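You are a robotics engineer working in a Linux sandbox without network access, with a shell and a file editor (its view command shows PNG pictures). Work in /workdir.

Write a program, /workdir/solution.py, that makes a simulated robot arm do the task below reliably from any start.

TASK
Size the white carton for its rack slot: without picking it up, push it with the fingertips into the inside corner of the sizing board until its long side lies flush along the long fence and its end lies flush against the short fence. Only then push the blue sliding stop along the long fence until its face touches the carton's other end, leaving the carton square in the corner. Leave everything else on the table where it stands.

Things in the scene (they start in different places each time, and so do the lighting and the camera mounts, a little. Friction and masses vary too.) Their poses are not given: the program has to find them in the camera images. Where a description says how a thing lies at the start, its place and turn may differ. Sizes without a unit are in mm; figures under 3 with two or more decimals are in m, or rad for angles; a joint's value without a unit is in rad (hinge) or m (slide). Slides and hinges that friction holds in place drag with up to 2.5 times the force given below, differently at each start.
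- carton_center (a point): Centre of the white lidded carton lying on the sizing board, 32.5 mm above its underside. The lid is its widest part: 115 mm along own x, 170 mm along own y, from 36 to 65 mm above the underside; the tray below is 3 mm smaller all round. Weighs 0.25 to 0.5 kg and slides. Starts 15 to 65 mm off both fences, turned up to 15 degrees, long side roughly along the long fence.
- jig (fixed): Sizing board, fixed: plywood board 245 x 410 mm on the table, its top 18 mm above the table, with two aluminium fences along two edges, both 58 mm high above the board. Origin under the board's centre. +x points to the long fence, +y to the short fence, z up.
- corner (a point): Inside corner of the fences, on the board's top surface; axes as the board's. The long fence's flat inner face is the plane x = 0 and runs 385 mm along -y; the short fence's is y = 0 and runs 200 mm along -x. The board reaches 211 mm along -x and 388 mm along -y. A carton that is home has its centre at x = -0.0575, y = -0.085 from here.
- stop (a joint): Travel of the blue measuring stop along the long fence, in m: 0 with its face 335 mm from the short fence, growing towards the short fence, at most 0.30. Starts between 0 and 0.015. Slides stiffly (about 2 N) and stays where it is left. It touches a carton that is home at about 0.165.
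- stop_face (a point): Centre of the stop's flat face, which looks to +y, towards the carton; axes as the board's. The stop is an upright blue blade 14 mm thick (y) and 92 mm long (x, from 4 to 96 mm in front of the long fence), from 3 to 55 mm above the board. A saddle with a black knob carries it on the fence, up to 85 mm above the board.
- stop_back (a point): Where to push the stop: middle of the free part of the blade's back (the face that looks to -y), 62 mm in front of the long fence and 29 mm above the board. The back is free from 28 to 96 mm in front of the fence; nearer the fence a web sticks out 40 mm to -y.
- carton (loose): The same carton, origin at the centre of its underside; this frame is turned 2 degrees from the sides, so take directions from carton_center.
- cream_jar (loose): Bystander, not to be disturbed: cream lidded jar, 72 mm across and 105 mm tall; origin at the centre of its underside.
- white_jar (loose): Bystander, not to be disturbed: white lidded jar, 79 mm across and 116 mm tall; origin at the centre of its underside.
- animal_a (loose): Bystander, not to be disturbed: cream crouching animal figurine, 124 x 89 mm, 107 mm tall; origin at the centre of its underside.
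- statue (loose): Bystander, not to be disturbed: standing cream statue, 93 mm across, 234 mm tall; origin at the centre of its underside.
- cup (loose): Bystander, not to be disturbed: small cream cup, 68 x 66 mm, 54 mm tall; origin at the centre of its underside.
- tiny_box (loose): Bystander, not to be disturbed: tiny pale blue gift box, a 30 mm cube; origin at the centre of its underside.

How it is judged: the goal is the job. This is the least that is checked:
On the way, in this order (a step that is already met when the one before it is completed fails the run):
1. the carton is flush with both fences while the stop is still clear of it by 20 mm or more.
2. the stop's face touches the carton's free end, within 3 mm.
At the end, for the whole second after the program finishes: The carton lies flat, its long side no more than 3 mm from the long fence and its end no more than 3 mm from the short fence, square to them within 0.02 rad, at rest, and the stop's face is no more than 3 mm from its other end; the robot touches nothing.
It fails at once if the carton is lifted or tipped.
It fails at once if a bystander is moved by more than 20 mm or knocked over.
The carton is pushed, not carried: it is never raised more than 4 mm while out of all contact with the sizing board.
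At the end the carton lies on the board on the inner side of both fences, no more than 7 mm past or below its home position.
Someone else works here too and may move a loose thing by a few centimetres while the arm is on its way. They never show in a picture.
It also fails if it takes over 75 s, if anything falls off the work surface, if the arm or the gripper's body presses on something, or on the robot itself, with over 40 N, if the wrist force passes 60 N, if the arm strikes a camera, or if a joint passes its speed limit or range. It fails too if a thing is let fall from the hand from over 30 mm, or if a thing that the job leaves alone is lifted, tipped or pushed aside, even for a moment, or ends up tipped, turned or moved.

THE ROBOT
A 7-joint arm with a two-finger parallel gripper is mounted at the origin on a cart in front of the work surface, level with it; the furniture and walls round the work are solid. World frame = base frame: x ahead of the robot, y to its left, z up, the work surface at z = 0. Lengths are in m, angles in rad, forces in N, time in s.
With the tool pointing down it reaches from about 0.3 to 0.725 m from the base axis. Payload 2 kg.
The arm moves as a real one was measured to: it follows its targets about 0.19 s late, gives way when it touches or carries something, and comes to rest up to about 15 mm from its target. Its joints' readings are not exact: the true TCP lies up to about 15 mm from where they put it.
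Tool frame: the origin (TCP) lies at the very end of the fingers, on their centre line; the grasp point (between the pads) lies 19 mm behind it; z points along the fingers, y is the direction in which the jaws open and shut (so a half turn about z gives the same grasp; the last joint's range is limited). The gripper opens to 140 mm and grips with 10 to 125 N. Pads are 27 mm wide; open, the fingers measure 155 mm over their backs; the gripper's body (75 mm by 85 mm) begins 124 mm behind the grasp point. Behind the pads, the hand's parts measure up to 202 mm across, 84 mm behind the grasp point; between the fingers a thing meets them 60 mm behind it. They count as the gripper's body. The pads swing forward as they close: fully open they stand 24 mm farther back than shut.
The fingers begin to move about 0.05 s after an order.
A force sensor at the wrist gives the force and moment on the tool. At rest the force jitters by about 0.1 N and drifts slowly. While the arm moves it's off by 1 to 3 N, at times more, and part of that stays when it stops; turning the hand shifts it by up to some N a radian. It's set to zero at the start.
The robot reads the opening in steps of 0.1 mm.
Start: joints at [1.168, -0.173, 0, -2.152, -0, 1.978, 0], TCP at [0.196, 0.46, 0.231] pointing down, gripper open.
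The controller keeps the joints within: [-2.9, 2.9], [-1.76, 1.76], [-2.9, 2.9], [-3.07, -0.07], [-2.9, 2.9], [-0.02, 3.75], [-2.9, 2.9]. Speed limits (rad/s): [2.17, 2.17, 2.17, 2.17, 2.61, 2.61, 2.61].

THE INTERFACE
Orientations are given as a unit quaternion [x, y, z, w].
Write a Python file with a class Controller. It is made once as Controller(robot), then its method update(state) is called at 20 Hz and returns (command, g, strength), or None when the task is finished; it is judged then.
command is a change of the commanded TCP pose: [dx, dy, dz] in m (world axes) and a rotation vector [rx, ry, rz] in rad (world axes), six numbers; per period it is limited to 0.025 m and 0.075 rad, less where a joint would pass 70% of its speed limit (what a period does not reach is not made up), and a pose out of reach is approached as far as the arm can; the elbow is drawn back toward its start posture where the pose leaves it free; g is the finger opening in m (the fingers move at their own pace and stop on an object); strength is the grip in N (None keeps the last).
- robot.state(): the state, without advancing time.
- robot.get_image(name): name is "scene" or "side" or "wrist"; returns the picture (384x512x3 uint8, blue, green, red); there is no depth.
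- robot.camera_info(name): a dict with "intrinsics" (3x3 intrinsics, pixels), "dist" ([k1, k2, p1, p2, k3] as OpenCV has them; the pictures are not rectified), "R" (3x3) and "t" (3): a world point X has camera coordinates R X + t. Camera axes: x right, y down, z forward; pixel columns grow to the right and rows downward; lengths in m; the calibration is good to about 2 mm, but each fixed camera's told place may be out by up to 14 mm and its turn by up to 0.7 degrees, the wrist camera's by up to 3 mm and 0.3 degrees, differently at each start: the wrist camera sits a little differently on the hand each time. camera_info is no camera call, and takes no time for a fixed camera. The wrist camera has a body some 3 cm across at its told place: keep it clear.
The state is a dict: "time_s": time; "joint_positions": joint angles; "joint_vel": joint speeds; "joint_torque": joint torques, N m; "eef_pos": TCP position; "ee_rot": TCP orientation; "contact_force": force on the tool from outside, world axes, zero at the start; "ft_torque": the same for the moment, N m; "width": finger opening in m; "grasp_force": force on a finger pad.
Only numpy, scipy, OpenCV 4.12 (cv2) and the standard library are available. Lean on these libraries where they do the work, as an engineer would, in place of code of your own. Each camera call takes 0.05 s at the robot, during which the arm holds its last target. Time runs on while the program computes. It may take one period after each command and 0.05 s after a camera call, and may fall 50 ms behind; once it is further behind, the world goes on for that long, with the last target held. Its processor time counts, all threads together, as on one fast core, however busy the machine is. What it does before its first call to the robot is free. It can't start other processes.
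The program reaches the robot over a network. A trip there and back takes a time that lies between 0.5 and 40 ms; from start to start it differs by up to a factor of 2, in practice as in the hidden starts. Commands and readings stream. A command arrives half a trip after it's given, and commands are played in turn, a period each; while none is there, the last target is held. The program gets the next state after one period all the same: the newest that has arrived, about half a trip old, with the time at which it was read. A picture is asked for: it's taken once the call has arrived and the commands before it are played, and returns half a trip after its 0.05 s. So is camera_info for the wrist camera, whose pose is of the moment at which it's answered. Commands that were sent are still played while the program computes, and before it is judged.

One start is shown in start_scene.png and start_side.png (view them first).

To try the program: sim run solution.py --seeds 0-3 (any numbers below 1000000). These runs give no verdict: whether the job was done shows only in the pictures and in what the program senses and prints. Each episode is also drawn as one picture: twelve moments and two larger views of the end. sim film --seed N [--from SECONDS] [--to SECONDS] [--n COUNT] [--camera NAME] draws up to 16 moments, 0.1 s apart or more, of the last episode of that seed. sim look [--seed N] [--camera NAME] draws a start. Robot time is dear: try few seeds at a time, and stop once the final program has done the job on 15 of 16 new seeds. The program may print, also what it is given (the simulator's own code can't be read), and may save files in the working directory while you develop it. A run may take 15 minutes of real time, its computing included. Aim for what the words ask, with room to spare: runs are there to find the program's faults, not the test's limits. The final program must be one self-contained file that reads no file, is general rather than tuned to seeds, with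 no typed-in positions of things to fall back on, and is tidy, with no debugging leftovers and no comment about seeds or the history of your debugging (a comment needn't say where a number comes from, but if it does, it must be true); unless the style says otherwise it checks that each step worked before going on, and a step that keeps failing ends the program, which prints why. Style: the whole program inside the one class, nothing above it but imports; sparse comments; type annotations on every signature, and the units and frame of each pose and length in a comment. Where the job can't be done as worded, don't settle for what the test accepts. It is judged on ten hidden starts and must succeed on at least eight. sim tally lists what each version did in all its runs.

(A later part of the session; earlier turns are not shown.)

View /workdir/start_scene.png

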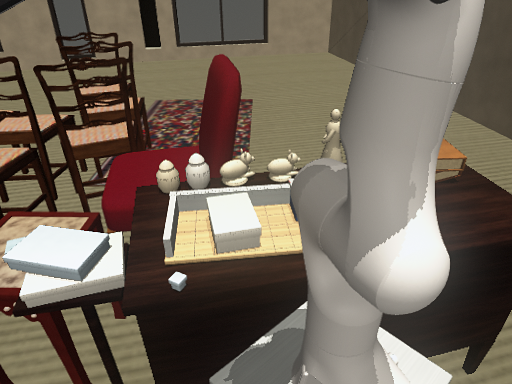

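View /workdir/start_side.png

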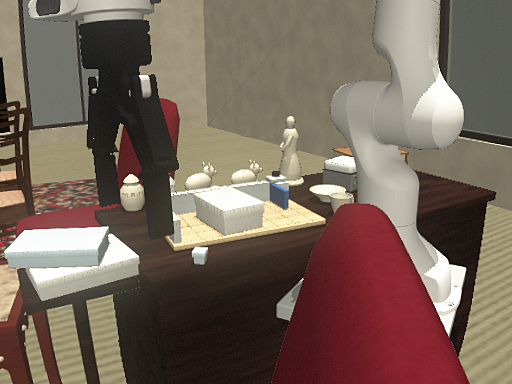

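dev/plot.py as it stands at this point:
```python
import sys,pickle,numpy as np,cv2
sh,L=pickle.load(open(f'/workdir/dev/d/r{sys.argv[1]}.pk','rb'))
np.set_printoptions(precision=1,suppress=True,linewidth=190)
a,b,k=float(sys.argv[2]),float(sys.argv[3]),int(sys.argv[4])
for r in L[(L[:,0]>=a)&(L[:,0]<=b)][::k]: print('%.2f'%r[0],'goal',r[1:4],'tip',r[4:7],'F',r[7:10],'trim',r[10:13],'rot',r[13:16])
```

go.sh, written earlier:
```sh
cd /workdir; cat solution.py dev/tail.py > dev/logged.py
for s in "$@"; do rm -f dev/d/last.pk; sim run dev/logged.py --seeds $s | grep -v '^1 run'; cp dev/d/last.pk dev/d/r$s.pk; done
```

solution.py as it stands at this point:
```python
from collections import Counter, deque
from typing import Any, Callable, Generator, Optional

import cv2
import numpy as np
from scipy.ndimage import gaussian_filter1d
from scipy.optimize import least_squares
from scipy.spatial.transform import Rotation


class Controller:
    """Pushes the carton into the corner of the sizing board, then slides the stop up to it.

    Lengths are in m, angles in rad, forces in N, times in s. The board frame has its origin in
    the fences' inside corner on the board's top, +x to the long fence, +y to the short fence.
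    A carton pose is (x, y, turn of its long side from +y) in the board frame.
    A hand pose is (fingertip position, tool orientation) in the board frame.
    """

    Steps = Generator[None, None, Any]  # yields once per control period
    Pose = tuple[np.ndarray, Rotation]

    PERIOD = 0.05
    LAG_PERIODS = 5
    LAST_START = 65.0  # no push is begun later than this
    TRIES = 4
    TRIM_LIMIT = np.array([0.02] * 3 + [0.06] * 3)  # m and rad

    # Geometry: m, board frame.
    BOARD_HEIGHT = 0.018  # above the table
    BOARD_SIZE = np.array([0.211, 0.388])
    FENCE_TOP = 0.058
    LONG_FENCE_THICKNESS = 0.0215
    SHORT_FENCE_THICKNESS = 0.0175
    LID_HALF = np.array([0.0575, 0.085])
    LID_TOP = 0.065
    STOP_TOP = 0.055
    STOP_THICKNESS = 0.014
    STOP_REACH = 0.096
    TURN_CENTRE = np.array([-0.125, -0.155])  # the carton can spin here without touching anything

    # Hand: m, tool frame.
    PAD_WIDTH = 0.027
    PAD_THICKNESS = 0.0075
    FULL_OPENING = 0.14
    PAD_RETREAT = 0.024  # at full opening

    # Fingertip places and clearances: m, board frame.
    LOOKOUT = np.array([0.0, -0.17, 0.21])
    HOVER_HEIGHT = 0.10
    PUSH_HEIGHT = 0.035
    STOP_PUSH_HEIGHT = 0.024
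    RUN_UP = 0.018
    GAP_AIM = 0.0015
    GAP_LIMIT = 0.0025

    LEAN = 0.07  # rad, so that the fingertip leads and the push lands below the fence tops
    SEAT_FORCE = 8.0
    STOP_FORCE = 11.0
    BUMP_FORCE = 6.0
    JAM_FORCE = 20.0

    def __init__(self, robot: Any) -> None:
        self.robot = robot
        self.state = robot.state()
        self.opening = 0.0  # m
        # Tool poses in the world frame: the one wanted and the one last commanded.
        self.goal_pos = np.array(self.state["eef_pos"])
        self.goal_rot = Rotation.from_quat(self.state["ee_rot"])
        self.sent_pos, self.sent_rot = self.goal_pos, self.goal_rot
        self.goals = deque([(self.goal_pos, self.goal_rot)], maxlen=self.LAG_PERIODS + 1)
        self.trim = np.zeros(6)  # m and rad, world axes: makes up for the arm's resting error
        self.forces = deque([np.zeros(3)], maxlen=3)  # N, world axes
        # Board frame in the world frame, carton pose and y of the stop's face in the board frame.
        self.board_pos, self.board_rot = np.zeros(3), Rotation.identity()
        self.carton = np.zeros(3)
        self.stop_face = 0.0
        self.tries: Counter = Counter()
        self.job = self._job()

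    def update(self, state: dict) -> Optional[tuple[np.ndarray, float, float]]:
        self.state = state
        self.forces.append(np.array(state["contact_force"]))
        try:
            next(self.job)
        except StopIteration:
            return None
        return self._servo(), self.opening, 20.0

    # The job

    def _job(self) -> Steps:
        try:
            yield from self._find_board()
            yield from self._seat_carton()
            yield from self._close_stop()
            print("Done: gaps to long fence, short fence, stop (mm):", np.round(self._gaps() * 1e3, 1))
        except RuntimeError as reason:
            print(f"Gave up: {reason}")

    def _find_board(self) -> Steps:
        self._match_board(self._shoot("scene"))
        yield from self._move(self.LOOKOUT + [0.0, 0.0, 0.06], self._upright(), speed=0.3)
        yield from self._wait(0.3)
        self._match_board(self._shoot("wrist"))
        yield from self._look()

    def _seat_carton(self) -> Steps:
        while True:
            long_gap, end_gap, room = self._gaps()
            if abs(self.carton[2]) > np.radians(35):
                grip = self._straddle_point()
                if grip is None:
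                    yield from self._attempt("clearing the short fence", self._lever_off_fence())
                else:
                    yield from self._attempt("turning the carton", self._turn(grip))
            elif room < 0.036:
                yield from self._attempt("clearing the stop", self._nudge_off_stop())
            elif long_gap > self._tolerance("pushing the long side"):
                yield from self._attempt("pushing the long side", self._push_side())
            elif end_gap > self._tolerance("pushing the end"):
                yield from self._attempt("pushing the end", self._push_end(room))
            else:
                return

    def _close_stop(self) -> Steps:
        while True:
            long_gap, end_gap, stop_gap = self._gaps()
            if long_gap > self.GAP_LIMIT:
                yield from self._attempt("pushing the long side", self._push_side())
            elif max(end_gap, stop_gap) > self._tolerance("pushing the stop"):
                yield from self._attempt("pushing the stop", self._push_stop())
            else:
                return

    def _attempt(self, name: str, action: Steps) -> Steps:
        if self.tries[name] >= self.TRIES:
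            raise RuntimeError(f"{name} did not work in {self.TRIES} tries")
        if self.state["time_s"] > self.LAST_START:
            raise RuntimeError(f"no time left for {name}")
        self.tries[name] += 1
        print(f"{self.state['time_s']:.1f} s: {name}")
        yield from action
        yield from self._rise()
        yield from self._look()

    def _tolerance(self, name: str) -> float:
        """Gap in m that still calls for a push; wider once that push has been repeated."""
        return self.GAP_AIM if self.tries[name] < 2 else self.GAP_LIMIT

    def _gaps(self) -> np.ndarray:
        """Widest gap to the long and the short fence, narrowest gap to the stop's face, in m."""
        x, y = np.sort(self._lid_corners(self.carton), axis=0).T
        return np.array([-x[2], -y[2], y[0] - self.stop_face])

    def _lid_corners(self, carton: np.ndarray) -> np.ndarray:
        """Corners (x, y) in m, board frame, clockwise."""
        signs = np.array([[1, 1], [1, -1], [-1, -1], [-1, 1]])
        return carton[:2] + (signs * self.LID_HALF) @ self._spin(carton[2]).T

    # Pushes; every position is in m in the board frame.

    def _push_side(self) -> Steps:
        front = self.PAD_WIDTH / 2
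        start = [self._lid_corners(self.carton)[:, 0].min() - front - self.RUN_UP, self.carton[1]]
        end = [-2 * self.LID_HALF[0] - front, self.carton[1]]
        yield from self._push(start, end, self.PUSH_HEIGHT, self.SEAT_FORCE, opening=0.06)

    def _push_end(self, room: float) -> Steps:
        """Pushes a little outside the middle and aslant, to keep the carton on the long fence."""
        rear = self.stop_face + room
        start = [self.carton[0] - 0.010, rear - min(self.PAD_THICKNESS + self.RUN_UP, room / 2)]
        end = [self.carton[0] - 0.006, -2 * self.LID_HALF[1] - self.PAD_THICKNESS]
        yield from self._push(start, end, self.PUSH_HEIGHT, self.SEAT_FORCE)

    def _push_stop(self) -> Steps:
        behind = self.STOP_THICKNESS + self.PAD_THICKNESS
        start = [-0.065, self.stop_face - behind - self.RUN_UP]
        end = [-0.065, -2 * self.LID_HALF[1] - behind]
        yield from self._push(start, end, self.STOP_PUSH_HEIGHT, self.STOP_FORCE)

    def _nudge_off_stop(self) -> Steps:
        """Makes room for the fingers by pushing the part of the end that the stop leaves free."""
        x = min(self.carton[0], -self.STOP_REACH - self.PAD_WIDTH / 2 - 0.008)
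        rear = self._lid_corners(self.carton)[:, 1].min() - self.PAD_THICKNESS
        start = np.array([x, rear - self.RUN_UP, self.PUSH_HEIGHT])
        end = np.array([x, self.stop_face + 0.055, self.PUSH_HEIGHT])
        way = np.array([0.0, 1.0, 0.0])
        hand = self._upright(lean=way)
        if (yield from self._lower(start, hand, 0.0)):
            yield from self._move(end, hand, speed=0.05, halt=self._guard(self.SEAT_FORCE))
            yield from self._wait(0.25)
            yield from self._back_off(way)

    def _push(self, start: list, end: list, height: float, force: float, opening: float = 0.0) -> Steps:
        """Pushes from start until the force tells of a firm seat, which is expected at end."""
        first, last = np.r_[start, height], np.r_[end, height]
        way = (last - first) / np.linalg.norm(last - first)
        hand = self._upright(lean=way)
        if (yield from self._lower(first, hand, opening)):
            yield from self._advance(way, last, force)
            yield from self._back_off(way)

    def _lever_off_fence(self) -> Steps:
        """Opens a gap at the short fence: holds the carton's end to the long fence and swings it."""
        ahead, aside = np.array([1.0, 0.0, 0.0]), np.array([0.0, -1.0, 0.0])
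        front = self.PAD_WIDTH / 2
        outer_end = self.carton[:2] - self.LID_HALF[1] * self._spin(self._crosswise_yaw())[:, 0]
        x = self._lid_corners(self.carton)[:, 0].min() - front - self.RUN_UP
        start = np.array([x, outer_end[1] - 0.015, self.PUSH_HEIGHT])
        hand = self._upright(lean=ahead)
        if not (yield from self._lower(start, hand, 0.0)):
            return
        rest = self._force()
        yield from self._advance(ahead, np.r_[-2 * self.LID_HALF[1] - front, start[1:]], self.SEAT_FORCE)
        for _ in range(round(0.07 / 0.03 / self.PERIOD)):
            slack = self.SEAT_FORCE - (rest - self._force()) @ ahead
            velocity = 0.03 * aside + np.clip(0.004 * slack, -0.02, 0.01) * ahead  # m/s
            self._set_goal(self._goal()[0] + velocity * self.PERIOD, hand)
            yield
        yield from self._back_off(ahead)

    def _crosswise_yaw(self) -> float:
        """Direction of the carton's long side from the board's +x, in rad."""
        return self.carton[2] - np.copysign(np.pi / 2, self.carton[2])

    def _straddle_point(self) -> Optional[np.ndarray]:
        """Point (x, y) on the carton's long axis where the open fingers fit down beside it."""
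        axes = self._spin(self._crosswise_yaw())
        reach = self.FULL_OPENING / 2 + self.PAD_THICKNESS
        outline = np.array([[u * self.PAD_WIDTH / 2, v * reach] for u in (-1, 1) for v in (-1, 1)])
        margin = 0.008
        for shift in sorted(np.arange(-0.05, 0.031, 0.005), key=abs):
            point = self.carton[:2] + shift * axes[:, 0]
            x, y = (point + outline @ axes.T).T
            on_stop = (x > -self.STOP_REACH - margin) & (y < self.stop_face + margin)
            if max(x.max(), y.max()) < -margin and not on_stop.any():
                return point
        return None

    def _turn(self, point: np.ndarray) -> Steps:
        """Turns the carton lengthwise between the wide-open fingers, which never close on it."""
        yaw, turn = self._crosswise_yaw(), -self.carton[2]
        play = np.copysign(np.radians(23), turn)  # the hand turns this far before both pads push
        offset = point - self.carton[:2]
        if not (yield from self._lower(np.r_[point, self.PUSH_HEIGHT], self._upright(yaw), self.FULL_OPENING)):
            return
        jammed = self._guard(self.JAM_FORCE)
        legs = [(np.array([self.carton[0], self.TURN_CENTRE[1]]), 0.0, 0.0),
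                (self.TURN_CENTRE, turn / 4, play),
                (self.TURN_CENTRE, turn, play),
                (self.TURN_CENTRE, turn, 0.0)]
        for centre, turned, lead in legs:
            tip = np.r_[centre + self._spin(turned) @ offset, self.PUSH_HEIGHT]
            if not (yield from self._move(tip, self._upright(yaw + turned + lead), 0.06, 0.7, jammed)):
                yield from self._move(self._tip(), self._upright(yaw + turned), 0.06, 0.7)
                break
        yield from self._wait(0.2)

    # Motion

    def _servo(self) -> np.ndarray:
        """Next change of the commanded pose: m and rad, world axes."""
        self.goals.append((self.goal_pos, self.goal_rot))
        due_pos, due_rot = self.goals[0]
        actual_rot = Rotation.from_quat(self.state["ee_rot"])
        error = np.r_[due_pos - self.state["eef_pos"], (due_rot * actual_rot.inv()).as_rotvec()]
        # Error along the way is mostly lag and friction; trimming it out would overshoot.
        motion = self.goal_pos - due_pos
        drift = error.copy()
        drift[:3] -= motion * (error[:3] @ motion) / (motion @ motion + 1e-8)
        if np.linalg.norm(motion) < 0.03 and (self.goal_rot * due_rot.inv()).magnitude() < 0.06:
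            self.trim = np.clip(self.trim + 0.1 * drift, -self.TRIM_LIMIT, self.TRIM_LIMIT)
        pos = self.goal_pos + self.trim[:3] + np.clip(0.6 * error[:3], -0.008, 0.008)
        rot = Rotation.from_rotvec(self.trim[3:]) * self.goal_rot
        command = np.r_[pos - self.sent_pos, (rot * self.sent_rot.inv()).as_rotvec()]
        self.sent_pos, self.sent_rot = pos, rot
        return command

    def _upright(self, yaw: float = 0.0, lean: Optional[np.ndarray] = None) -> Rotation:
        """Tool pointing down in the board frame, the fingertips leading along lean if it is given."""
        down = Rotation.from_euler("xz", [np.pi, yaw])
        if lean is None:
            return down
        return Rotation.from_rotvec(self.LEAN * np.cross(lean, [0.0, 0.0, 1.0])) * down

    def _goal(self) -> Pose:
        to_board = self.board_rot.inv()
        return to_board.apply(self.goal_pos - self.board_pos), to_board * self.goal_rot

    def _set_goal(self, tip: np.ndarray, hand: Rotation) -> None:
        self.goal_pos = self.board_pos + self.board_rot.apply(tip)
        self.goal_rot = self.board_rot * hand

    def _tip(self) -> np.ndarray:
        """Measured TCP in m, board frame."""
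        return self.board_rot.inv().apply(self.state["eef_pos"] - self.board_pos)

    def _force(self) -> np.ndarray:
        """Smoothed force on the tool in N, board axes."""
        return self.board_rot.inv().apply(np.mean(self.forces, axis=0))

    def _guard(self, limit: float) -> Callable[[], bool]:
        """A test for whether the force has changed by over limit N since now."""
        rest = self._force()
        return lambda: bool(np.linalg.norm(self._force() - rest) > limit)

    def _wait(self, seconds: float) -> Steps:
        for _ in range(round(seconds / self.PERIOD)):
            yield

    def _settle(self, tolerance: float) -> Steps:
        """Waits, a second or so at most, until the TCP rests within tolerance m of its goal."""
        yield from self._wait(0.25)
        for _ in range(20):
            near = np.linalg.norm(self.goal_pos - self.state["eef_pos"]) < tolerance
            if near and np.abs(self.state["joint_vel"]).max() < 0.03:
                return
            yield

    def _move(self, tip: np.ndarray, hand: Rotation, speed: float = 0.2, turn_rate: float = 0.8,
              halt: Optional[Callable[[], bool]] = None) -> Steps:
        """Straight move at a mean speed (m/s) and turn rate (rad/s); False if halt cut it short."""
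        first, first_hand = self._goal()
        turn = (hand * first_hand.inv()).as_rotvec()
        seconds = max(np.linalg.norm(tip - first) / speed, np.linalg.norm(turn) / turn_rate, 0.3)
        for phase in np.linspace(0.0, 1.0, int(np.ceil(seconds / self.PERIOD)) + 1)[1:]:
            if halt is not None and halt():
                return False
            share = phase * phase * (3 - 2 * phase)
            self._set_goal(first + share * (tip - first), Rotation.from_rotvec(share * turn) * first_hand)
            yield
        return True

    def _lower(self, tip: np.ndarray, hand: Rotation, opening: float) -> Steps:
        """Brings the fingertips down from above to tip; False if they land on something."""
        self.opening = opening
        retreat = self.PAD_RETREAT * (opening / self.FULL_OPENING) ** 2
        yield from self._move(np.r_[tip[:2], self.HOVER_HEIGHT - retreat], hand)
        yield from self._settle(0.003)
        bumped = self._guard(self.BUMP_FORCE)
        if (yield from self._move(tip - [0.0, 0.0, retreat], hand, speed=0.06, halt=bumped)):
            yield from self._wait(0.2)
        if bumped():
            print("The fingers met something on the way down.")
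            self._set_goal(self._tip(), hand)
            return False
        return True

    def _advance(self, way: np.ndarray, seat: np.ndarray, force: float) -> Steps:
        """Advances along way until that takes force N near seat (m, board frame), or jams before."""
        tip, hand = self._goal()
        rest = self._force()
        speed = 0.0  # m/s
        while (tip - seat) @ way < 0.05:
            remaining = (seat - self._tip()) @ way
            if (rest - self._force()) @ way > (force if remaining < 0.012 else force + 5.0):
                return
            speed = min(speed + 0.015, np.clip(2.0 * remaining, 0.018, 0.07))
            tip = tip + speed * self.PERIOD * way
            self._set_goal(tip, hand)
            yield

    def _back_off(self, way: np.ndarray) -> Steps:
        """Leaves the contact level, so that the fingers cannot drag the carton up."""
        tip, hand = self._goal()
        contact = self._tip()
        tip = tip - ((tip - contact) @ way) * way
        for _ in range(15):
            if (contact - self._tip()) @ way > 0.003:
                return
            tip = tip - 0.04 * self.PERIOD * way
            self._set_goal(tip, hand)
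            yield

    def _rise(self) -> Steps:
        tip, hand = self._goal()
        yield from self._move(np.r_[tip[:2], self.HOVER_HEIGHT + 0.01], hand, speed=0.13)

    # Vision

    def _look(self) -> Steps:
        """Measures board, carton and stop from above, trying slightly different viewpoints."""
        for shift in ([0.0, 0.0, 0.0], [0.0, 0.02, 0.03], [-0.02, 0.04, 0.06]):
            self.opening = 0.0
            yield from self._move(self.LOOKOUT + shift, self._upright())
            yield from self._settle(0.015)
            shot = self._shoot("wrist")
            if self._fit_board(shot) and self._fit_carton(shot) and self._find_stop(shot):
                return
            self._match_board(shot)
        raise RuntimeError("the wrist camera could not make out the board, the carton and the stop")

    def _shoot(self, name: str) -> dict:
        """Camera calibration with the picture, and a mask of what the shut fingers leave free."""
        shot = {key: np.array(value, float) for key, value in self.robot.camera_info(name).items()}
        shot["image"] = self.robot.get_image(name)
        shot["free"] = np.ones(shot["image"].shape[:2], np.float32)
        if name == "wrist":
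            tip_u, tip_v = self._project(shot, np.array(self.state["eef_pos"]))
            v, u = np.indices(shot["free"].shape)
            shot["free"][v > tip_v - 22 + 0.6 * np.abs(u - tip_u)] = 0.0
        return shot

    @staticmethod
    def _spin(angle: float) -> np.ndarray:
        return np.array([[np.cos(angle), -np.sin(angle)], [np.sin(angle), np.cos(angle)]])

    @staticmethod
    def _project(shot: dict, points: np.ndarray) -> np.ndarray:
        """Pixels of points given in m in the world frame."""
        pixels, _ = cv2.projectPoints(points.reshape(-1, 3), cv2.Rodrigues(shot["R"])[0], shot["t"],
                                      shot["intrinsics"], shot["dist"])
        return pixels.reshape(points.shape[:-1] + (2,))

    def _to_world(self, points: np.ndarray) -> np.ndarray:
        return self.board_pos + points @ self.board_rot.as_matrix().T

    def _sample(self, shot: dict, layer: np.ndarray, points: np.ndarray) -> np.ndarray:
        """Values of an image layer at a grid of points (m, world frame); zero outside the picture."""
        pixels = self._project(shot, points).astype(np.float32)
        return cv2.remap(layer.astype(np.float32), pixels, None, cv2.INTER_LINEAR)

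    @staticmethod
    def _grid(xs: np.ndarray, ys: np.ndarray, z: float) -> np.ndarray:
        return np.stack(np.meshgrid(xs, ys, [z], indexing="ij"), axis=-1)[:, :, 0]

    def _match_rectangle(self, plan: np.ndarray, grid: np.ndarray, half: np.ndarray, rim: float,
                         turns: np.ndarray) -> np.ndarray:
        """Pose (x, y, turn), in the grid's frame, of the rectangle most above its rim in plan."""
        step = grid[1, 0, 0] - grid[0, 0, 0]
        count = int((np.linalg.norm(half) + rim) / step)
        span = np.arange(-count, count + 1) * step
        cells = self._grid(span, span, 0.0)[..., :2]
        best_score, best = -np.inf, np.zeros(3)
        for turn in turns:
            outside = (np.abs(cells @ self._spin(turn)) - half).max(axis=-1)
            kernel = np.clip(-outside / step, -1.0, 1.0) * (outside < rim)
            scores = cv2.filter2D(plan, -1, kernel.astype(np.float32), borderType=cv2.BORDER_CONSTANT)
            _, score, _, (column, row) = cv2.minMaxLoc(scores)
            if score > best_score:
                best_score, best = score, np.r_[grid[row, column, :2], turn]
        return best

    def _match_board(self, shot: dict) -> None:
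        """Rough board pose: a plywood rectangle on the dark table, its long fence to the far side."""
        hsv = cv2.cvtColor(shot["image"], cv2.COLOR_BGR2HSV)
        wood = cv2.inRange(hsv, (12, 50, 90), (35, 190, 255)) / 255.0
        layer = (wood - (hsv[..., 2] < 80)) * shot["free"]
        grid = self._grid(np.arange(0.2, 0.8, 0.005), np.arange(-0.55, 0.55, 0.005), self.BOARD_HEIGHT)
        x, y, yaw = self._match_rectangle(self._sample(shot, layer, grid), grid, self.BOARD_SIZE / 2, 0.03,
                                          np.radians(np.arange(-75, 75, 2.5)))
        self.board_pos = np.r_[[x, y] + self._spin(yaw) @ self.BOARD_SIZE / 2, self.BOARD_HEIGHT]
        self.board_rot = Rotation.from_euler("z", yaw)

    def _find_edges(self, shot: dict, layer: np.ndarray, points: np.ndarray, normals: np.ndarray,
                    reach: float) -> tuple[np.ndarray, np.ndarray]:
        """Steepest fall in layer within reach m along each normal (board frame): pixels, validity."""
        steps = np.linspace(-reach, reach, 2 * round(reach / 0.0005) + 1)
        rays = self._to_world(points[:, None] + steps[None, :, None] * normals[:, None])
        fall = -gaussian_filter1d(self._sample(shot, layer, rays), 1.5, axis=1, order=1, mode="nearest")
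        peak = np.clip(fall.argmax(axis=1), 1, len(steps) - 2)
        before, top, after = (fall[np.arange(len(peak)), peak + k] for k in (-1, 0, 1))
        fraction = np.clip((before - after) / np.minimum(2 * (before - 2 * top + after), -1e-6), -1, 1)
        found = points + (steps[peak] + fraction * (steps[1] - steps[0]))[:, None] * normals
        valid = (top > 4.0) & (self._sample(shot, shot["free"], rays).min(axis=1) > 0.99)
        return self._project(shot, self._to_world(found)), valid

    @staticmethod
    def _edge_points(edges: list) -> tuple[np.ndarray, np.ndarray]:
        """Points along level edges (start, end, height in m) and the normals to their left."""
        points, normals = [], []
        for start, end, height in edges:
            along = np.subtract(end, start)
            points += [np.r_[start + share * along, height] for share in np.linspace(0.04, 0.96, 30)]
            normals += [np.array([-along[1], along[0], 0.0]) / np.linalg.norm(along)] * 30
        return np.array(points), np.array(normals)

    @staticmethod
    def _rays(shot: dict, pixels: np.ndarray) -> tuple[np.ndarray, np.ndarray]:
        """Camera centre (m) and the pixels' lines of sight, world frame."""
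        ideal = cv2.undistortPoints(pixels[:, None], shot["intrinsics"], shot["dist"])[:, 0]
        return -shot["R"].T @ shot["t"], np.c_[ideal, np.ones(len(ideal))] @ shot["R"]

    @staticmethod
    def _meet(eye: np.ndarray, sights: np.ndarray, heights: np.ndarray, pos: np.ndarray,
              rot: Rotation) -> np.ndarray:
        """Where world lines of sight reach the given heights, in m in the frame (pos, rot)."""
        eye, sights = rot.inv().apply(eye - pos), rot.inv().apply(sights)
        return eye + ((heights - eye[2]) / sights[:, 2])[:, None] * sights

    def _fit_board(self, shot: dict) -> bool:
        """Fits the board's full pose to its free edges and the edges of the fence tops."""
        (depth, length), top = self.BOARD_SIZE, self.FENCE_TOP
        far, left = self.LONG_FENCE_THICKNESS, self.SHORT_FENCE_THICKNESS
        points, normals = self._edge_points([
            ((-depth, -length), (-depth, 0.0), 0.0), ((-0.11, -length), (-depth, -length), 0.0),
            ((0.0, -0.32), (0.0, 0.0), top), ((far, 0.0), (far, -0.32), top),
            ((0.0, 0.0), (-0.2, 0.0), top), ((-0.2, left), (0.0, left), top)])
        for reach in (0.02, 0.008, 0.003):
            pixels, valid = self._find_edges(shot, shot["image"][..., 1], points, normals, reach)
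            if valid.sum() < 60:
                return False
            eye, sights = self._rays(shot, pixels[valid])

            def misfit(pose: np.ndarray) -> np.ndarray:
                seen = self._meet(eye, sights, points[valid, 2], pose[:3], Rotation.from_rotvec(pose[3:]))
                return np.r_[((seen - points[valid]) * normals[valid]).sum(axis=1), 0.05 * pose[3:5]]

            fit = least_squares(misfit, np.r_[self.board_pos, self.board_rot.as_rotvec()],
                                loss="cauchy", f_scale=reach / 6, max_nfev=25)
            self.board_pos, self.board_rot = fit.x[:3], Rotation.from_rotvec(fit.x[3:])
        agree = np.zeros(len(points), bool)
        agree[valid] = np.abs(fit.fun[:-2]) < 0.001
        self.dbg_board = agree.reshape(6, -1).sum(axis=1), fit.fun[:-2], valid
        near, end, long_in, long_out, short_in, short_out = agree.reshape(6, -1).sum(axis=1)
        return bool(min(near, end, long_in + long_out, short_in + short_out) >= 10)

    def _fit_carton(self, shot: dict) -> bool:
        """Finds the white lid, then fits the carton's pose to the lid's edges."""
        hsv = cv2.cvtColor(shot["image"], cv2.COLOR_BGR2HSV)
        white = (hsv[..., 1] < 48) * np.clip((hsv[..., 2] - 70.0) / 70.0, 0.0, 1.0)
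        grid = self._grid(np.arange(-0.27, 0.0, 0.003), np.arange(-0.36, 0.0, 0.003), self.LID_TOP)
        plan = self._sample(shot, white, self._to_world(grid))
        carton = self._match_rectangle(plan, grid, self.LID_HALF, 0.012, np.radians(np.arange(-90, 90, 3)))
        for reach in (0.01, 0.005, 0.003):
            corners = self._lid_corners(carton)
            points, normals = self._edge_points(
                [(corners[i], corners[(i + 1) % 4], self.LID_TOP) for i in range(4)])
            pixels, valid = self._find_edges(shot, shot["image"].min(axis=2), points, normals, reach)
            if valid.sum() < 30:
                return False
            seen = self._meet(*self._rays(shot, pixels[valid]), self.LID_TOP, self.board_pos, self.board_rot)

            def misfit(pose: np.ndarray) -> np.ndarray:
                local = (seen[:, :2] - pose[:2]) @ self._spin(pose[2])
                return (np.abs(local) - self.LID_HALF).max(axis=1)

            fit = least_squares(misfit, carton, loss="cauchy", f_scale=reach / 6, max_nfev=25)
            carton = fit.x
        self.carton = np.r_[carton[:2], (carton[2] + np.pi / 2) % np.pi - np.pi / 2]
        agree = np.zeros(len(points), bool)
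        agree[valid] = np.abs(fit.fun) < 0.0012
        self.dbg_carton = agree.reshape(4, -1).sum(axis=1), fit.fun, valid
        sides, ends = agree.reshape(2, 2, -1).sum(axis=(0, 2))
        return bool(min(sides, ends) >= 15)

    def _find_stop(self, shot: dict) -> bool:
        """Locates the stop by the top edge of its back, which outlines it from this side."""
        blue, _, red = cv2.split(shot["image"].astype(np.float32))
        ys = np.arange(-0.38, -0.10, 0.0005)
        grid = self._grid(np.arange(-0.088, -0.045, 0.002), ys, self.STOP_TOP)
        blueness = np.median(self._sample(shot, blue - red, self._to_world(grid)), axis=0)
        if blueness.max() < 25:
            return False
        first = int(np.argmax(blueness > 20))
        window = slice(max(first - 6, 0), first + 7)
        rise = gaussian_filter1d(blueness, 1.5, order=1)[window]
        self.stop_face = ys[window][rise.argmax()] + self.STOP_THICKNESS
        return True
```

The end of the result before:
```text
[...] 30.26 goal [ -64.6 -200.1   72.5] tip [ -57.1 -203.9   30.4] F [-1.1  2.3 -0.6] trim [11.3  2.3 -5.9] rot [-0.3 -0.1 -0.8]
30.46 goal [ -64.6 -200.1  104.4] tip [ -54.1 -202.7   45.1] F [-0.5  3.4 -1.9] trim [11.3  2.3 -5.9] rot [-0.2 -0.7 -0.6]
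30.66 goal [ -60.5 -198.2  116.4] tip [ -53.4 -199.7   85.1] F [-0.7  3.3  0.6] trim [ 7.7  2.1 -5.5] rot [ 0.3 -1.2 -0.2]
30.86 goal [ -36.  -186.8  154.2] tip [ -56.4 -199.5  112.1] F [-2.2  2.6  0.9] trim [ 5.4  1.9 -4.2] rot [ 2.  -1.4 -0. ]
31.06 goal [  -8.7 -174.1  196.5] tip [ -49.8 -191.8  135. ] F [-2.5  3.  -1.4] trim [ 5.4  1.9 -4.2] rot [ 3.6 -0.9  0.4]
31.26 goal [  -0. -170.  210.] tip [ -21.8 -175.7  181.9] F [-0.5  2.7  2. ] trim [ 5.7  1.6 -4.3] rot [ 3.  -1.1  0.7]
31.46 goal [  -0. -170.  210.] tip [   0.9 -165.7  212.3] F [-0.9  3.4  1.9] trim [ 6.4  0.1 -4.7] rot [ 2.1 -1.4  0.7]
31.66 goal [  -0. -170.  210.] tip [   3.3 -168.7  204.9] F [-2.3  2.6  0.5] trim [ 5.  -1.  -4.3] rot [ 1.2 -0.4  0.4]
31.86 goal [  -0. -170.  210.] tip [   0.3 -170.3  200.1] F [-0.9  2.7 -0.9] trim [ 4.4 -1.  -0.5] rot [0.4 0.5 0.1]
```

```bash
cd /workdir; cat > dev/ed.py <<'E'
s=open('/workdir/solution.py').read()
def rep(a,b):
    global s
    assert s.count(a)==1,a
    s=s.replace(a,b); open('/workdir/solution.py','w').write(s)
def block(a,b,new):
    global s
    i=s.index(a); j=s.index(b,i); s=s[:i]+new+s[j:]; open('/workdir/solution.py','w').write(s)
E
cat > dev/e2.py <<'E'
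from ed import *
rep("tip = np.r_[centre + self._spin(turned) @ offset, self.PUSH_HEIGHT]","tip = np.r_[centre + self._spin(turned) @ offset, self.PUSH_HEIGHT - self.PAD_RETREAT]")
rep("""        if np.linalg.norm(motion) < 0.03 and (self.goal_rot * due_rot.inv()).magnitude() < 0.06:
""","""        slow = np.linalg.norm(motion) < 0.03 and (self.goal_rot * due_rot.inv()).magnitude() < 0.06
        if slow and not self.pushing:
""")
rep("""        self.forces = deque""","""        self.pushing = False  # the trim is held while contact may keep the tool from its goal
        self.forces = deque""")
rep("""            return False
        return True

    def _advance""","""            return False
        self.pushing = True
        return True

    def _advance""")
rep("""    def _rise(self) -> Steps:
""","""    def _rise(self) -> Steps:
        self.pushing = False
""")
rep("LAST_START = 65.0","LAST_START = 63.0")
E
python3 dev/e2.py
cat >> dev/tail.py <<'E'
    def _advance(s,way,seat,force):
        i=len(s.log); yield from super()._advance(way,seat,force)
        L=np.array(s.log[i:]); F=L[:,7:10]-np.mean([l[7:10] for l in s.log[i-3:i]],axis=0); c=-F@way>1
        if c.any(): print('   contact z %.1f..%.1f (first %.1f) Fz %.1f..%.1f slideF %.1f seat err %.1f'%(L[c,6].min(),L[c,6].max(),L[c,6][0],F[c,2].min(),F[c,2].max(),np.median(-F[c]@way),(s._tip()-seat)@way*1e3))
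E
bash dev/go.sh 6 84;  python3 dev/plot.py 6 7 28 4
```

```text
seed 6: ran (62.96 s, 0.77 s of it while the program computed)
  peaks (forces smoothed over 0.04 s; joint_speed as a share of its limit): {'wrist_N': 12.23, 'joint_speed': 0.49}
  printed:
       look t=4.7 n=3 board [615.9 -46.4  21.9] [ -0.8  -1.1 -32.2] carton [-108.8  -84.   -87.8] gaps [ 26.1  29.9 180.2]
    4.7 s: turning the carton
       look t=16.3 n=4 board [616.3 -46.3  22.6] [ -0.8  -1.2 -32.2] carton [-102.3 -127.5  -62. ] gaps [ 54.2 116.5 106.9]
    16.3 s: turning the carton
       look t=26.6 n=5 board [616.4 -46.3  22.9] [ -0.8  -1.3 -32.2] carton [-118.5 -139.9   -5. ] gaps [68.6 60.2 94.9]
    26.6 s: pushing the long side
       contact z 31.2..34.6 (first 34.6) Fz -0.7..7.1 slideF 2.0 seat err -3.5
       seat tip [-132.  -137.1   31.5] goal [-114.3 -139.9   30.6] F [-5.8 -3.4  5.6]
       look t=35.3 n=6 board [616.3 -46.1  22.7] [ -0.7  -1.1 -32.2] carton [ -58.9 -135.7   -0.9] gaps [  2.7  51.6 103.4]
    35.3 s: pushing the long side
       contact z 32.2..34.0 (first 33.5) Fz -0.3..5.7 slideF 6.0 seat err -2.7
       seat tip [-131.2 -134.1   32.4] goal [-114.9 -135.7   30.6] F [-5.8 -2.9  5.8]
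       look t=42.7 n=7 board [616.4 -46.3  22.4] [ -0.9  -1.3 -32.2] carton [ -58.1 -135.9   -0.4] gaps [  1.2  51.4 103.7]
    42.7 s: pushing the end
       contact z 37.5..38.2 (first 37.5) Fz -0.6..4.9 slideF 3.0 seat err 2.1
       seat tip [ -67.  -175.3   38.2] goal [ -63.1 -160.    35. ] F [-0.6 -9.7  4.4]
       look t=50.9 n=8 board [616.3 -46.1  22.5] [ -0.8  -1.1 -32.2] carton [-57.6 -85.2  -0.1] gaps [  0.2   0.3 154.7]
    50.9 s: pushing the stop
       contact z 24.5..26.1 (first 24.5) Fz -1.9..4.2 slideF 5.0 seat err 2.5
       seat tip [ -62.9 -189.    26.1] goal [ -65.  -168.1   24. ] F [  4.6 -13.4   0.1]
       look t=61.5 n=9 board [616.5 -46.6  23.7] [ -0.7  -1.5 -32.3] carton [-57.8 -85.   -0. ] gaps [0.3 0.1 0.4]
    Done: gaps to long fence, short fence, stop (mm): [0.3 0.1 0.4]
seed 6 drawn, picture: /workdir/pics/film_8_6.png
seed 84: ran (42.67 s, 0.61 s of it while the program computed)
  peaks (forces smoothed over 0.04 s; joint_speed as a share of its limit): {'wrist_N': 11.99, 'joint_speed': 0.56}
  printed:
       look t=4.8 n=3 board [634.4 -48.2  18.7] [ -1.   -1.1 -24.2] carton [-113.5 -217.7   -3.1] gaps [ 60.7 135.9  25.3]
    4.8 s: clearing the stop
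       seat tip [-114.9 -278.9   34.7] goal [-117.5 -276.    35. ] F [-0.1  2.1 -0.1]
       look t=13.3 n=4 board [635.3 -47.2  19.2] [ -0.8  -1.1 -24.1] carton [-115.2 -187.5   -2. ] gaps [ 60.8 104.6  56.5]
    13.3 s: pushing the long side
       contact z 32.7..35.5 (first 33.3) Fz 0.6..6.4 slideF 4.1 seat err -2.1
       seat tip [-130.6 -185.1   32.9] goal [-115.1 -187.5   30.6] F [-8.1  3.5  5.7]
       look t=21.5 n=5 board [635.2 -47.3  19.2] [ -0.8  -1.1 -24. ] carton [ -57.7 -184.9   -0. ] gaps [ 0.2 99.9 61.1]
    21.5 s: pushing the end
       contact z 36.6..37.6 (first 36.6) Fz 1.9..5.3 slideF 5.0 seat err 2.3
       seat tip [ -64.5 -175.2   37.6] goal [ -63.1 -159.4   35. ] F [-2.8 -4.6  4.9]
       look t=30.4 n=6 board [635.3 -47.4  20.4] [ -0.6  -1.2 -24.1] carton [-57.5 -85.   -0. ] gaps [ -0.    0.1 160.9]
    30.4 s: pushing the stop
       contact z 22.0..23.0 (first 22.0) Fz -0.3..2.1 slideF 3.1 seat err 1.0
       seat tip [ -61.3 -190.5   23.1] goal [ -65.  -170.7   24. ] F [-0.6 -7.4  1.1]
       look t=41.2 n=7 board [635.3 -47.   19.5] [ -0.8  -1.2 -24. ] carton [-57.7 -86.    0.1] gaps [0.2 1.  0.5]
    Done: gaps to long fence, short fence, stop (mm): [0.2 1.  0.5]
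seed 84 drawn, picture: /workdir/pics/film_9_84.png
7.03 goal [-158.7  -86.    67.5] tip [-159.5  -84.2   76.7] F [ 2.4 -2.   0.1] trim [ 1.9 -1.   2.9] rot [ 0.2 -0.3 -0. ]
7.23 goal [-158.7  -86.    52.3] tip [-160.4  -85.6   74.1] F [ 2.4 -2.3  0.4] trim [ 2.4 -1.4  2.9] rot [ 0.2 -0.3 -0.1]
7.43 goal [-158.7  -86.    34.7] tip [-160.4  -86.3   62.4] F [ 2.7 -1.6  1. ] trim [ 3.1 -1.3  2.9] rot [ 0.2 -0.5 -0.1]
7.63 goal [-158.7  -86.    19.5] tip [-160.4  -86.6   43.1] F [ 2.9 -2.1 -0.8] trim [ 3.7 -1.1  2.9] rot [ 0.  -0.3 -0.1]
7.83 goal [-158.7  -86.    11.4] tip [-159.7  -86.5   26.1] F [ 2.8 -2.1 -0.2] trim [ 4.3 -0.9  2.9] rot [-0.2 -0.  -0.1]
8.03 goal [-158.7  -86.    11. ] tip [-159.2  -86.3   15.5] F [ 2.8 -2.5 -0.6] trim [ 4.5 -0.7  2.9] rot [-0.2  0.1 -0.1]
8.23 goal [-158.7  -89.    11. ] tip [-159.   -86.2   12.6] F [ 2.7 -2.3 -0.1] trim [ 4.6 -0.7  2.9] rot [-0.2  0.1 -0.1]
8.43 goal [-158.7 -100.6   11. ] tip [-158.4  -87.    12.6] F [ 2.5 -1.6  0.2] trim [ 4.6 -0.7  2.9] rot [-0.2  0.1 -0.2]
8.63 goal [-158.7 -117.    11. ] tip [-157.3  -93.6   11.1] F [0.9 0.6 2.1] trim [ 4.6 -0.7  2.9] rot [-0.4  0.2 -0.9]
8.83 goal [-158.7 -134.5   11. ] tip [-156.6 -104.5   10.9] F [2.3 0.6 0.9] trim [ 4.6 -0.7  2.9] rot [-0.3  0.2 -1.1]
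9.03 goal [-158.7 -149.    11. ] tip [-156.4 -125.9   10.7] F [ 2.5 -0.6  1.1] trim [ 4.6 -0.7  2.9] rot [-0.3  0.3 -1.3]
9.23 goal [-158.7 -156.6   11. ] tip [-157.4 -142.9   10.6] F [ 1.7 -1.1  0.8] trim [ 4.6 -0.7  2.9] rot [-0.4  0.4 -1.3]
9.43 goal [-159.3 -157.8   11. ] tip [-159.7 -149.2   10.6] F [ 1.3  0.  -0.1] trim [ 4.6 -0.7  2.9] rot [-0.4  0.4 -3.2]
9.63 goal [-161.4 -161.1   11. ] tip [-159.4 -152.8   10.6] F [ 2.4 -0.9 -0.4] trim [ 4.6 -0.7  2.9] rot [-0.4  0.4 -9.5]
9.83 goal [-164.3 -165.6   11. ] tip [-157.2 -157.2   10.8] F [ 3.  -1.1  0.3] trim [ 4.6 -0.7  2.9] rot [ -0.4   0.1 -14.6]
10.03 goal [-167.3 -170.3   11. ] tip [-159.7 -162.2   10.7] F [ 3.4 -0.5  0. ] trim [ 4.6 -0.7  2.9] rot [ -0.5   0.1 -16.2]
10.23 goal [-169.7 -174.    11. ] tip [-163.4 -168.8   10.8] F [ 2.7 -0.9  0.5] trim [ 4.6 -0.7  2.9] rot [ -0.6   0.1 -14.2]
10.43 goal [-170.6 -175.5   11. ] tip [-166.4 -172.6   11.1] F [ 1.8 -0.6 -0.6] trim [ 4.6 -0.7  2.9] rot [-0.6  0.1 -8.3]
10.63 goal [-168.8 -176.7   11. ] tip [-168.5 -175.1   10.9] F [ 2.1 -1.2  0. ] trim [ 4.6 -0.7  2.9] rot [-0.6  0.2 -5.7]
10.83 goal [-163.9 -179.8   11. ] tip [-168.4 -175.2   11. ] F [ 2.1 -0.8  0. ] trim [ 4.6 -0.7  2.9] rot [-0.6  0.1 -9.5]
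11.03 goal [-156.9 -184.4   11. ] tip [-166.5 -177.9   11.2] F [ 0.6 -0.5  1. ] trim [ 4.6 -0.7  2.9] rot [ -0.4  -0.  -13.6]
11.23 goal [-148.8 -189.6   11. ] tip [-161.7 -183.1   12.6] F [ 1.3 -0.5 -0.1] trim [ 4.6 -0.7  2.9] rot [ -0.2  -0.2 -16.2]
11.43 goal [-140.7 -194.9   11. ] tip [-153.  -188.2   15.1] F [0.6 0.2 0.6] trim [ 4.6 -0.7  2.9] rot [  0.1  -0.6 -17. ]
11.63 goal [-133.3 -199.6   11. ] tip [-145.5 -193.9   14.2] F [ 1.1 -0.2  0.2] trim [ 4.6 -0.7  2.9] rot [  0.   -0.6 -15.8]
11.83 goal [-127.8 -203.2   11. ] tip [-138.  -199.6   13.1] F [ 0.9 -2.   0.7] trim [ 4.6 -0.7  2.9] rot [ -0.1  -0.6 -13. ]
12.03 goal [-125.1 -204.9   11. ] tip [-131.6 -203.8   12.7] F [-1.3 -2.3  0.2] trim [ 4.6 -0.7  2.9] rot [-0.2 -0.6 -8.2]
12.23 goal [-125. -205.   11.] tip [-127.4 -205.5   12.7] F [-0.9 -1.5  0.4] trim [ 4.6 -0.7  2.9] rot [-0.4 -0.7  0.4]
12.43 goal [-125. -205.   11.] tip [-125.4 -206.7   13. ] F [-0.6 -0.2  0.3] trim [ 4.6 -0.7  2.9] rot [-0.5 -0.7 11.1]
12.63 goal [-125. -205.   11.] tip [-125.  -207.3   13.2] F [ 0.9 -0.3  0.4] trim [ 4.6 -0.7  2.9] rot [-0.6 -0.8 11.7]
12.83 goal [-125. -205.   11.] tip [-125.  -206.9   13.3] F [-0.6 -0.2 -0.2] trim [ 4.6 -0.7  2.9] rot [-0.7 -0.9  3.9]
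13.03 goal [-125.  -205.    20.1] tip [-125.1 -207.    13.3] F [ 0.2 -0.1 -0.4] trim [ 4.6 -0.1  2.9] rot [-0.7 -0.9  1.3]
13.23 goal [-125.  -205.    51.3] tip [-123.1 -206.6   15. ] F [ 0.5  0.1 -0.7] trim [4.6 0.3 2.9] rot [-0.5 -0.9  0.5]
13.43 goal [-125. -205.   87.] tip [-120.3 -206.2   32.9] F [-0.5 -0.6 -1.7] trim [4.6 0.3 2.9] rot [-0.6 -0.4  0.1]
13.63 goal [-125.  -205.   108.9] tip [-117.8 -205.2   73.7] F [ 0.6  1.8 -0.2] trim [4.6 0.3 2.9] rot [-0.5 -0.5 -0. ]
13.83 goal [-123.  -204.4  111.6] tip [-118.8 -205.4  106.9] F [1.2 0.  2. ] trim [1.9 0.4 3.1] rot [-0.3 -1.1  1.4]
14.03 goal [-114.9 -202.2  118.1] tip [-121.6 -205.6  112.9] F [ 0.7 -0.3 -0.3] trim [1.7 0.6 3.3] rot [-0.1 -1.   6.2]
14.23 goal [-101.8 -198.5  128.5] tip [-119.4 -204.5  115.6] F [-0.1 -0.4 -0.3] trim [1.7 0.6 3.3] rot [-0.1 -1.  11. ]
14.43 goal [ -85.4 -193.9  141.6] tip [-106.5 -201.4  127.3] F [-0.1  0.5 -0.2] trim [1.7 0.6 3.3] rot [-0.1 -1.2 14.5]
14.63 goal [ -67.2 -188.8  156.3] tip [ -90.5 -197.1  140.2] F [ 1.4  0.1 -0.8] trim [1.7 0.6 3.3] rot [-0.2 -1.3 16.7]
14.83 goal [ -48.5 -183.6  171.2] tip [ -73.6 -192.5  153.4] F [ 1.6 -0.9 -0. ] trim [1.7 0.6 3.3] rot [-0.4 -1.3 17.5]
15.03 goal [ -31.  -178.7  185.2] tip [ -54.8 -187.5  168.8] F [ 1.8 -1.9  1.8] trim [1.7 0.6 3.3] rot [-0.5 -1.3 16.8]
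15.23 goal [ -16.1 -174.5  197.1] tip [ -36.7 -182.6  183.1] F [ 2.4 -0.7  0.2] trim [1.7 0.6 3.3] rot [-0.5 -1.3 14.8]
15.43 goal [  -5.4 -171.5  205.7] tip [ -21.  -178.1  194.8] F [ 2.3 -1.3 -0.6] trim [1.7 0.6 3.3] rot [-0.5 -1.3 11.3]
15.63 goal [  -0.2 -170.1  209.8] tip [  -8.6 -174.5  204.2] F [ 3.1 -1.4 -0.1] trim [1.7 0.6 3.3] rot [-0.4 -1.2  6.3]
15.83 goal [   0. -170.  210.] tip [  -0.9 -172.6  209.3] F [ 3.  -2.6  0.1] trim [1.6 1.2 3.2] rot [-0.4 -1.1  1.5]
16.03 goal [   0. -170.  210.] tip [   0.6 -172.3  209.9] F [ 2.5 -2.4  0.3] trim [1.4 2.2 3.2] rot [-0.4 -0.7  0. ]
16.23 goal [   0. -170.  210.] tip [   0.1 -171.5  209.7] F [ 2.6 -2.5  0.2] trim [1.3 2.9 3.3] rot [-0.3 -0.3 -0.4]
16.60 goal [  -7.5 -167.   199.4] tip [   0.3 -170.4  209.3] F [ 2.7 -2.3 -0. ] trim [1.3 3.2 3.4] rot [-0.2 -0.1 -2.5]
16.80 goal [ -34.4 -155.8  164.5] tip [  -2.2 -170.   206.1] F [ 3.2 -2.6  1.6] trim [1.3 3.2 3.4] rot [-0.3  0.3 -9.3]
17.00 goal [ -67.9 -141.8  120.8] tip [ -19.1 -160.   177.5] F [ 3.2 -4.1  0.1] trim [1.3 3.2 3.4] rot [ -0.5   1.4 -13.1]
17.20 goal [ -94.7 -130.6   85.9] tip [ -52.3 -142.   128.7] F [ 2.9 -1.5 -0.6] trim [1.3 3.2 3.4] rot [ -0.8   2.1 -11.9]
17.40 goal [-102.3 -127.5   76. ] tip [ -87.1 -131.5   90.6] F [-0.   0.8 -1.7] trim [1.3 3.2 3.4] rot [-0.8  2.3 -6.1]
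17.60 goal [-102.3 -127.5   76. ] tip [-102.  -128.7   75.4] F [ 1.8 -1.5 -0.7] trim [0.9 3.4 3.7] rot [-0.7  2.1 -2.5]
17.80 goal [-102.3 -127.5   76. ] tip [-100.3 -127.5   75.3] F [ 2.6 -1.2  0. ] trim [0.5 3.6 4.1] rot [-0.4  1.1 -1.2]
18.00 goal [-102.3 -127.5   76. ] tip [-100.2 -127.1   76.8] F [ 2.2 -1.4  0.1] trim [-0.5  3.5  4. ] rot [-0.1  0.4 -0.3]
18.20 goal [-102.3 -127.5   76. ] tip [-102.3 -127.2   76.4] F [ 2.3 -1.4  0.2] trim [-0.8  3.4  3.8] rot [-0.   0.   0.1]
18.40 goal [-102.3 -127.5   72.7] tip [-102.6 -127.5   76.2] F [ 2.4 -1.2  0.3] trim [-0.6  3.3  3.7] rot [ 0.  -0.1  0.2]
18.60 goal [-102.3 -127.5   60.4] tip [-102.1 -127.6   75.6] F [ 2.7 -0.9  0.3] trim [-0.6  3.4  3.7] rot [ 0.1 -0.2  0.1]
18.80 goal [-102.3 -127.5   43.5] tip [-103.7 -127.8   69.6] F [ 2.  -0.7  1.5] trim [-0.4  3.5  3.7] rot [ 0.3 -0.5  0.1]
19.00 goal [-102.3 -127.5   26.6] tip [-105.  -127.5   53.7] F [ 1.8 -1.7  0.9] trim [0.6 3.5 3.7] rot [ 0.4 -0.5  0.1]
19.20 goal [-102.3 -127.5   14.3] tip [-104.6 -127.    34.4] F [ 1.4 -1.6  0. ] trim [1.6 3.4 3.7] rot [ 0.5 -0.1  0.1]
19.40 goal [-102.3 -127.5   11. ] tip [-104.3 -126.7   19.7] F [ 2.4 -1.3 -0.2] trim [2.4 3.2 3.7] rot [ 0.5  0.2 -0. ]
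19.60 goal [-102.3 -128.2   11. ] tip [-104.5 -126.4   13.3] F [ 2.5 -1.3  0.4] trim [3.  2.9 3.7] rot [ 0.5  0.4 -0. ]
19.80 goal [-102.3 -141.2   11. ] tip [-104.  -126.4   13. ] F [ 2.5 -0.7  0. ] trim [3.  2.9 3.7] rot [ 0.5  0.3 -0. ]
20.00 goal [-102.3 -154.2   11. ] tip [-101.8 -133.    12.9] F [ 2.4 -0.2  1.3] trim [3.  2.9 3.7] rot [ 0.5  0.3 -0.4]
20.20 goal [-103.7 -155.    11. ] tip [-101.  -141.2   12.6] F [1.2 2.  2.4] trim [3.  2.9 3.7] rot [ 0.4  0.4 -2.4]
20.40 goal [-108.7 -155.    11. ] tip [-101.  -147.4   12.5] F [2.2 1.1 1.3] trim [3.  2.9 3.7] rot [ 0.4  0.3 -9.3]
20.60 goal [-115.4 -155.    11. ] tip [-104.  -151.2   11. ] F [2.2 0.5 0.7] trim [3.  2.9 3.7] rot [  0.4   0.4 -14.1]
20.80 goal [-121.5 -155.    11. ] tip [-110.3 -152.6   10. ] F [ 2.2 -0.3 -0.3] trim [3.  2.9 3.7] rot [  0.3   0.6 -14.4]
21.00 goal [-124.8 -155.    11. ] tip [-117.  -151.8   10.9] F [1.3 0.3 0.3] trim [3.  2.9 3.7] rot [ 0.3  0.6 -9.8]
21.20 goal [-125. -155.   11.] tip [-121.7 -151.7   11.3] F [ 1.9 -0.4 -0.5] trim [3.  2.9 3.7] rot [ 0.4  0.5 -5.1]
21.40 goal [-125. -155.   11.] tip [-122.8 -152.1   11.3] F [ 1.8 -0.   0.4] trim [3.  2.9 3.7] rot [ 0.3  0.5 -9.3]
21.60 goal [-125. -155.   11.] tip [-123.  -152.2   11.3] F [ 1.9 -0.8  0.4] trim [3.  2.9 3.7] rot [  0.3   0.5 -13.8]
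21.80 goal [-125. -155.   11.] tip [-122.9 -152.4   11.3] F [0.8 1.2 0.7] trim [3.  2.9 3.7] rot [  0.3   0.5 -15.5]
22.00 goal [-125. -155.   11.] tip [-123.  -152.3   11.3] F [-0.3  1.1  0.2] trim [3.  2.9 3.7] rot [  0.4   0.5 -13.9]
22.20 goal [-125. -155.   11.] tip [-123.1 -152.    11.3] F [-0.2  0.2  0.8] trim [3.  2.9 3.7] rot [ 0.4  0.5 -8.9]
22.40 goal [-125. -155.   11.] tip [-123.1 -152.    11.3] F [-0.4  0.2 -0.2] trim [3.  2.9 3.7] rot [0.4 0.5 0.7]
22.60 goal [-125. -155.   11.] tip [-123.1 -152.2   11.2] F [-0.4  0.2  0. ] trim [3.  2.9 3.7] rot [ 0.5  0.5 11.6]
22.80 goal [-125. -155.   11.] tip [-123.5 -152.5   11. ] F [-0.3  0.3 -0. ] trim [3.  2.9 3.7] rot [ 0.5  0.5 12.2]
23.00 goal [-125. -155.   11.] tip [-123.5 -152.5   11. ] F [0.1 0.9 0.6] trim [3.  2.9 3.7] rot [0.4 0.5 4.4]
23.20 goal [-125.  -155.    20.1] tip [-123.5 -152.5   11. ] F [ 0.3 -0.2  0.1] trim [2.6 2.1 3.7] rot [0.4 0.5 1.8]
23.40 goal [-125.  -155.    51.3] tip [-121.4 -151.8   14.3] F [ 0.  -0.1 -0.5] trim [2.3 1.6 3.7] rot [0.6 0.1 0.8]
23.60 goal [-125. -155.   87.] tip [-121.7 -151.6   34.2] F [0.8 0.  0. ] trim [2.3 1.6 3.7] rot [ 0.7 -0.2  0.3]
23.80 goal [-125.  -155.   108.9] tip [-121.8 -151.4   74.5] F [0.  0.4 1.1] trim [2.3 1.6 3.7] rot [ 0.8 -0.5  0.3]
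24.00 goal [-123.  -155.2  111.6] tip [-121.1 -151.4  107.5] F [0.8 1.  0.6] trim [0.8 0.1 3.8] rot [ 1.1 -1.1  1.7]
24.20 goal [-114.9 -156.2  118.1] tip [-124.2 -152.7  112.6] F [ 0.3  0.1 -0.3] trim [ 0.7 -0.2  3.9] rot [ 0.9 -1.   6.4]
24.40 goal [-101.8 -157.8  128.5] tip [-120.9 -155.   116. ] F [0.1 0.3 0.2] trim [ 0.7 -0.2  3.9] rot [ 0.7 -0.9 11.1]
24.60 goal [ -85.4 -159.7  141.6] tip [-107.4 -157.   127.7] F [0.5 0.8 0.9] trim [ 0.7 -0.2  3.9] rot [ 0.5 -1.2 14.7]
24.80 goal [ -67.2 -161.9  156.3] tip [ -91.7 -159.3  140.1] F [ 0.2 -1.5 -0.2] trim [ 0.7 -0.2  3.9] rot [ 0.3 -1.3 16.9]
25.00 goal [ -48.5 -164.2  171.2] tip [ -74.6 -161.9  153.6] F [ 2.7 -0.8 -0.3] trim [ 0.7 -0.2  3.9] rot [ 0.2 -1.3 17.7]
25.20 goal [ -31.  -166.3  185.2] tip [ -55.8 -164.2  169.1] F [1.7 0.7 0.3] trim [ 0.7 -0.2  3.9] rot [ 0.1 -1.4 17.1]
25.40 goal [ -16.1 -168.1  197.1] tip [ -37.8 -166.2  183.2] F [ 2.6 -1.4 -0.2] trim [ 0.7 -0.2  3.9] rot [ 0.1 -1.4 15. ]
25.60 goal [  -5.4 -169.4  205.7] tip [ -22.2 -167.8  195.2] F [ 2.8 -3.  -0.2] trim [ 0.7 -0.2  3.9] rot [ 0.2 -1.3 11.5]
25.80 goal [  -0.2 -170.   209.8] tip [  -9.9 -168.6  204.6] F [ 3.1 -1.   0.6] trim [ 0.7 -0.2  3.9] rot [ 0.3 -1.2  6.6]
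26.00 goal [  -0. -170.  210.] tip [  -2.5 -168.7  209.6] F [ 3.  -2.4  0.5] trim [ 0.9 -0.5  3.5] rot [ 0.3 -1.1  1.8]
26.20 goal [  -0. -170.  210.] tip [  -1.1 -168.7  210.2] F [ 2.6 -1.9  0.2] trim [ 1.4 -1.   3.4] rot [ 0.3 -0.7  0.3]
26.40 goal [  -0. -170.  210.] tip [  -1.2 -168.7  209.8] F [ 2.4 -2.1 -0.2] trim [ 1.8 -1.6  3.4] rot [ 0.2 -0.3 -0.2]
26.60 goal [  -0. -170.  210.] tip [  -0.7 -168.6  210. ] F [ 2.6 -2.2  0. ] trim [ 2.2 -2.1  3.4] rot [ 0.1 -0.1 -0.3]
26.97 goal [ -14.4 -168.1  201.9] tip [   0.2 -169.3  209.7] F [ 2.6 -2.  -0.1] trim [ 2.2 -2.5  3.4] rot [ 0.1  0.4 -0.4]
27.17 goal [ -51.6 -162.8  182.1] tip [  -4.1 -169.7  205.9] F [ 4.3 -1.7  1.2] trim [ 2.2 -2.6  3.4] rot [ 0.   1.5 -0.4]
27.37 goal [-100.7 -155.9  156.1] tip [ -30.9 -165.1  186.8] F [ 3.7 -4.1 -0.3] trim [ 2.2 -2.6  3.4] rot [-0.3  3.3 -0.3]
27.57 goal [-151.1 -148.8  129.3] tip [ -78.8 -154.4  162.6] F [ 3.2 -1.6 -1.1] trim [ 2.2 -2.6  3.4] rot [-0.7  4.  -0.1]
27.77 goal [-192.3 -143.1  107.5] tip [-133.  -149.9  137.4] F [ 3.8 -2.4  0.3] trim [ 2.2 -2.6  3.4] rot [-1.4  3.9  0.2]
27.97 goal [-213.6 -140.1   96.1] tip [-179.7 -147.6  112.6] F [ 2.5 -3.8 -0.1] trim [ 2.2 -2.6  3.4] rot [-1.9  3.3  0.3]
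```

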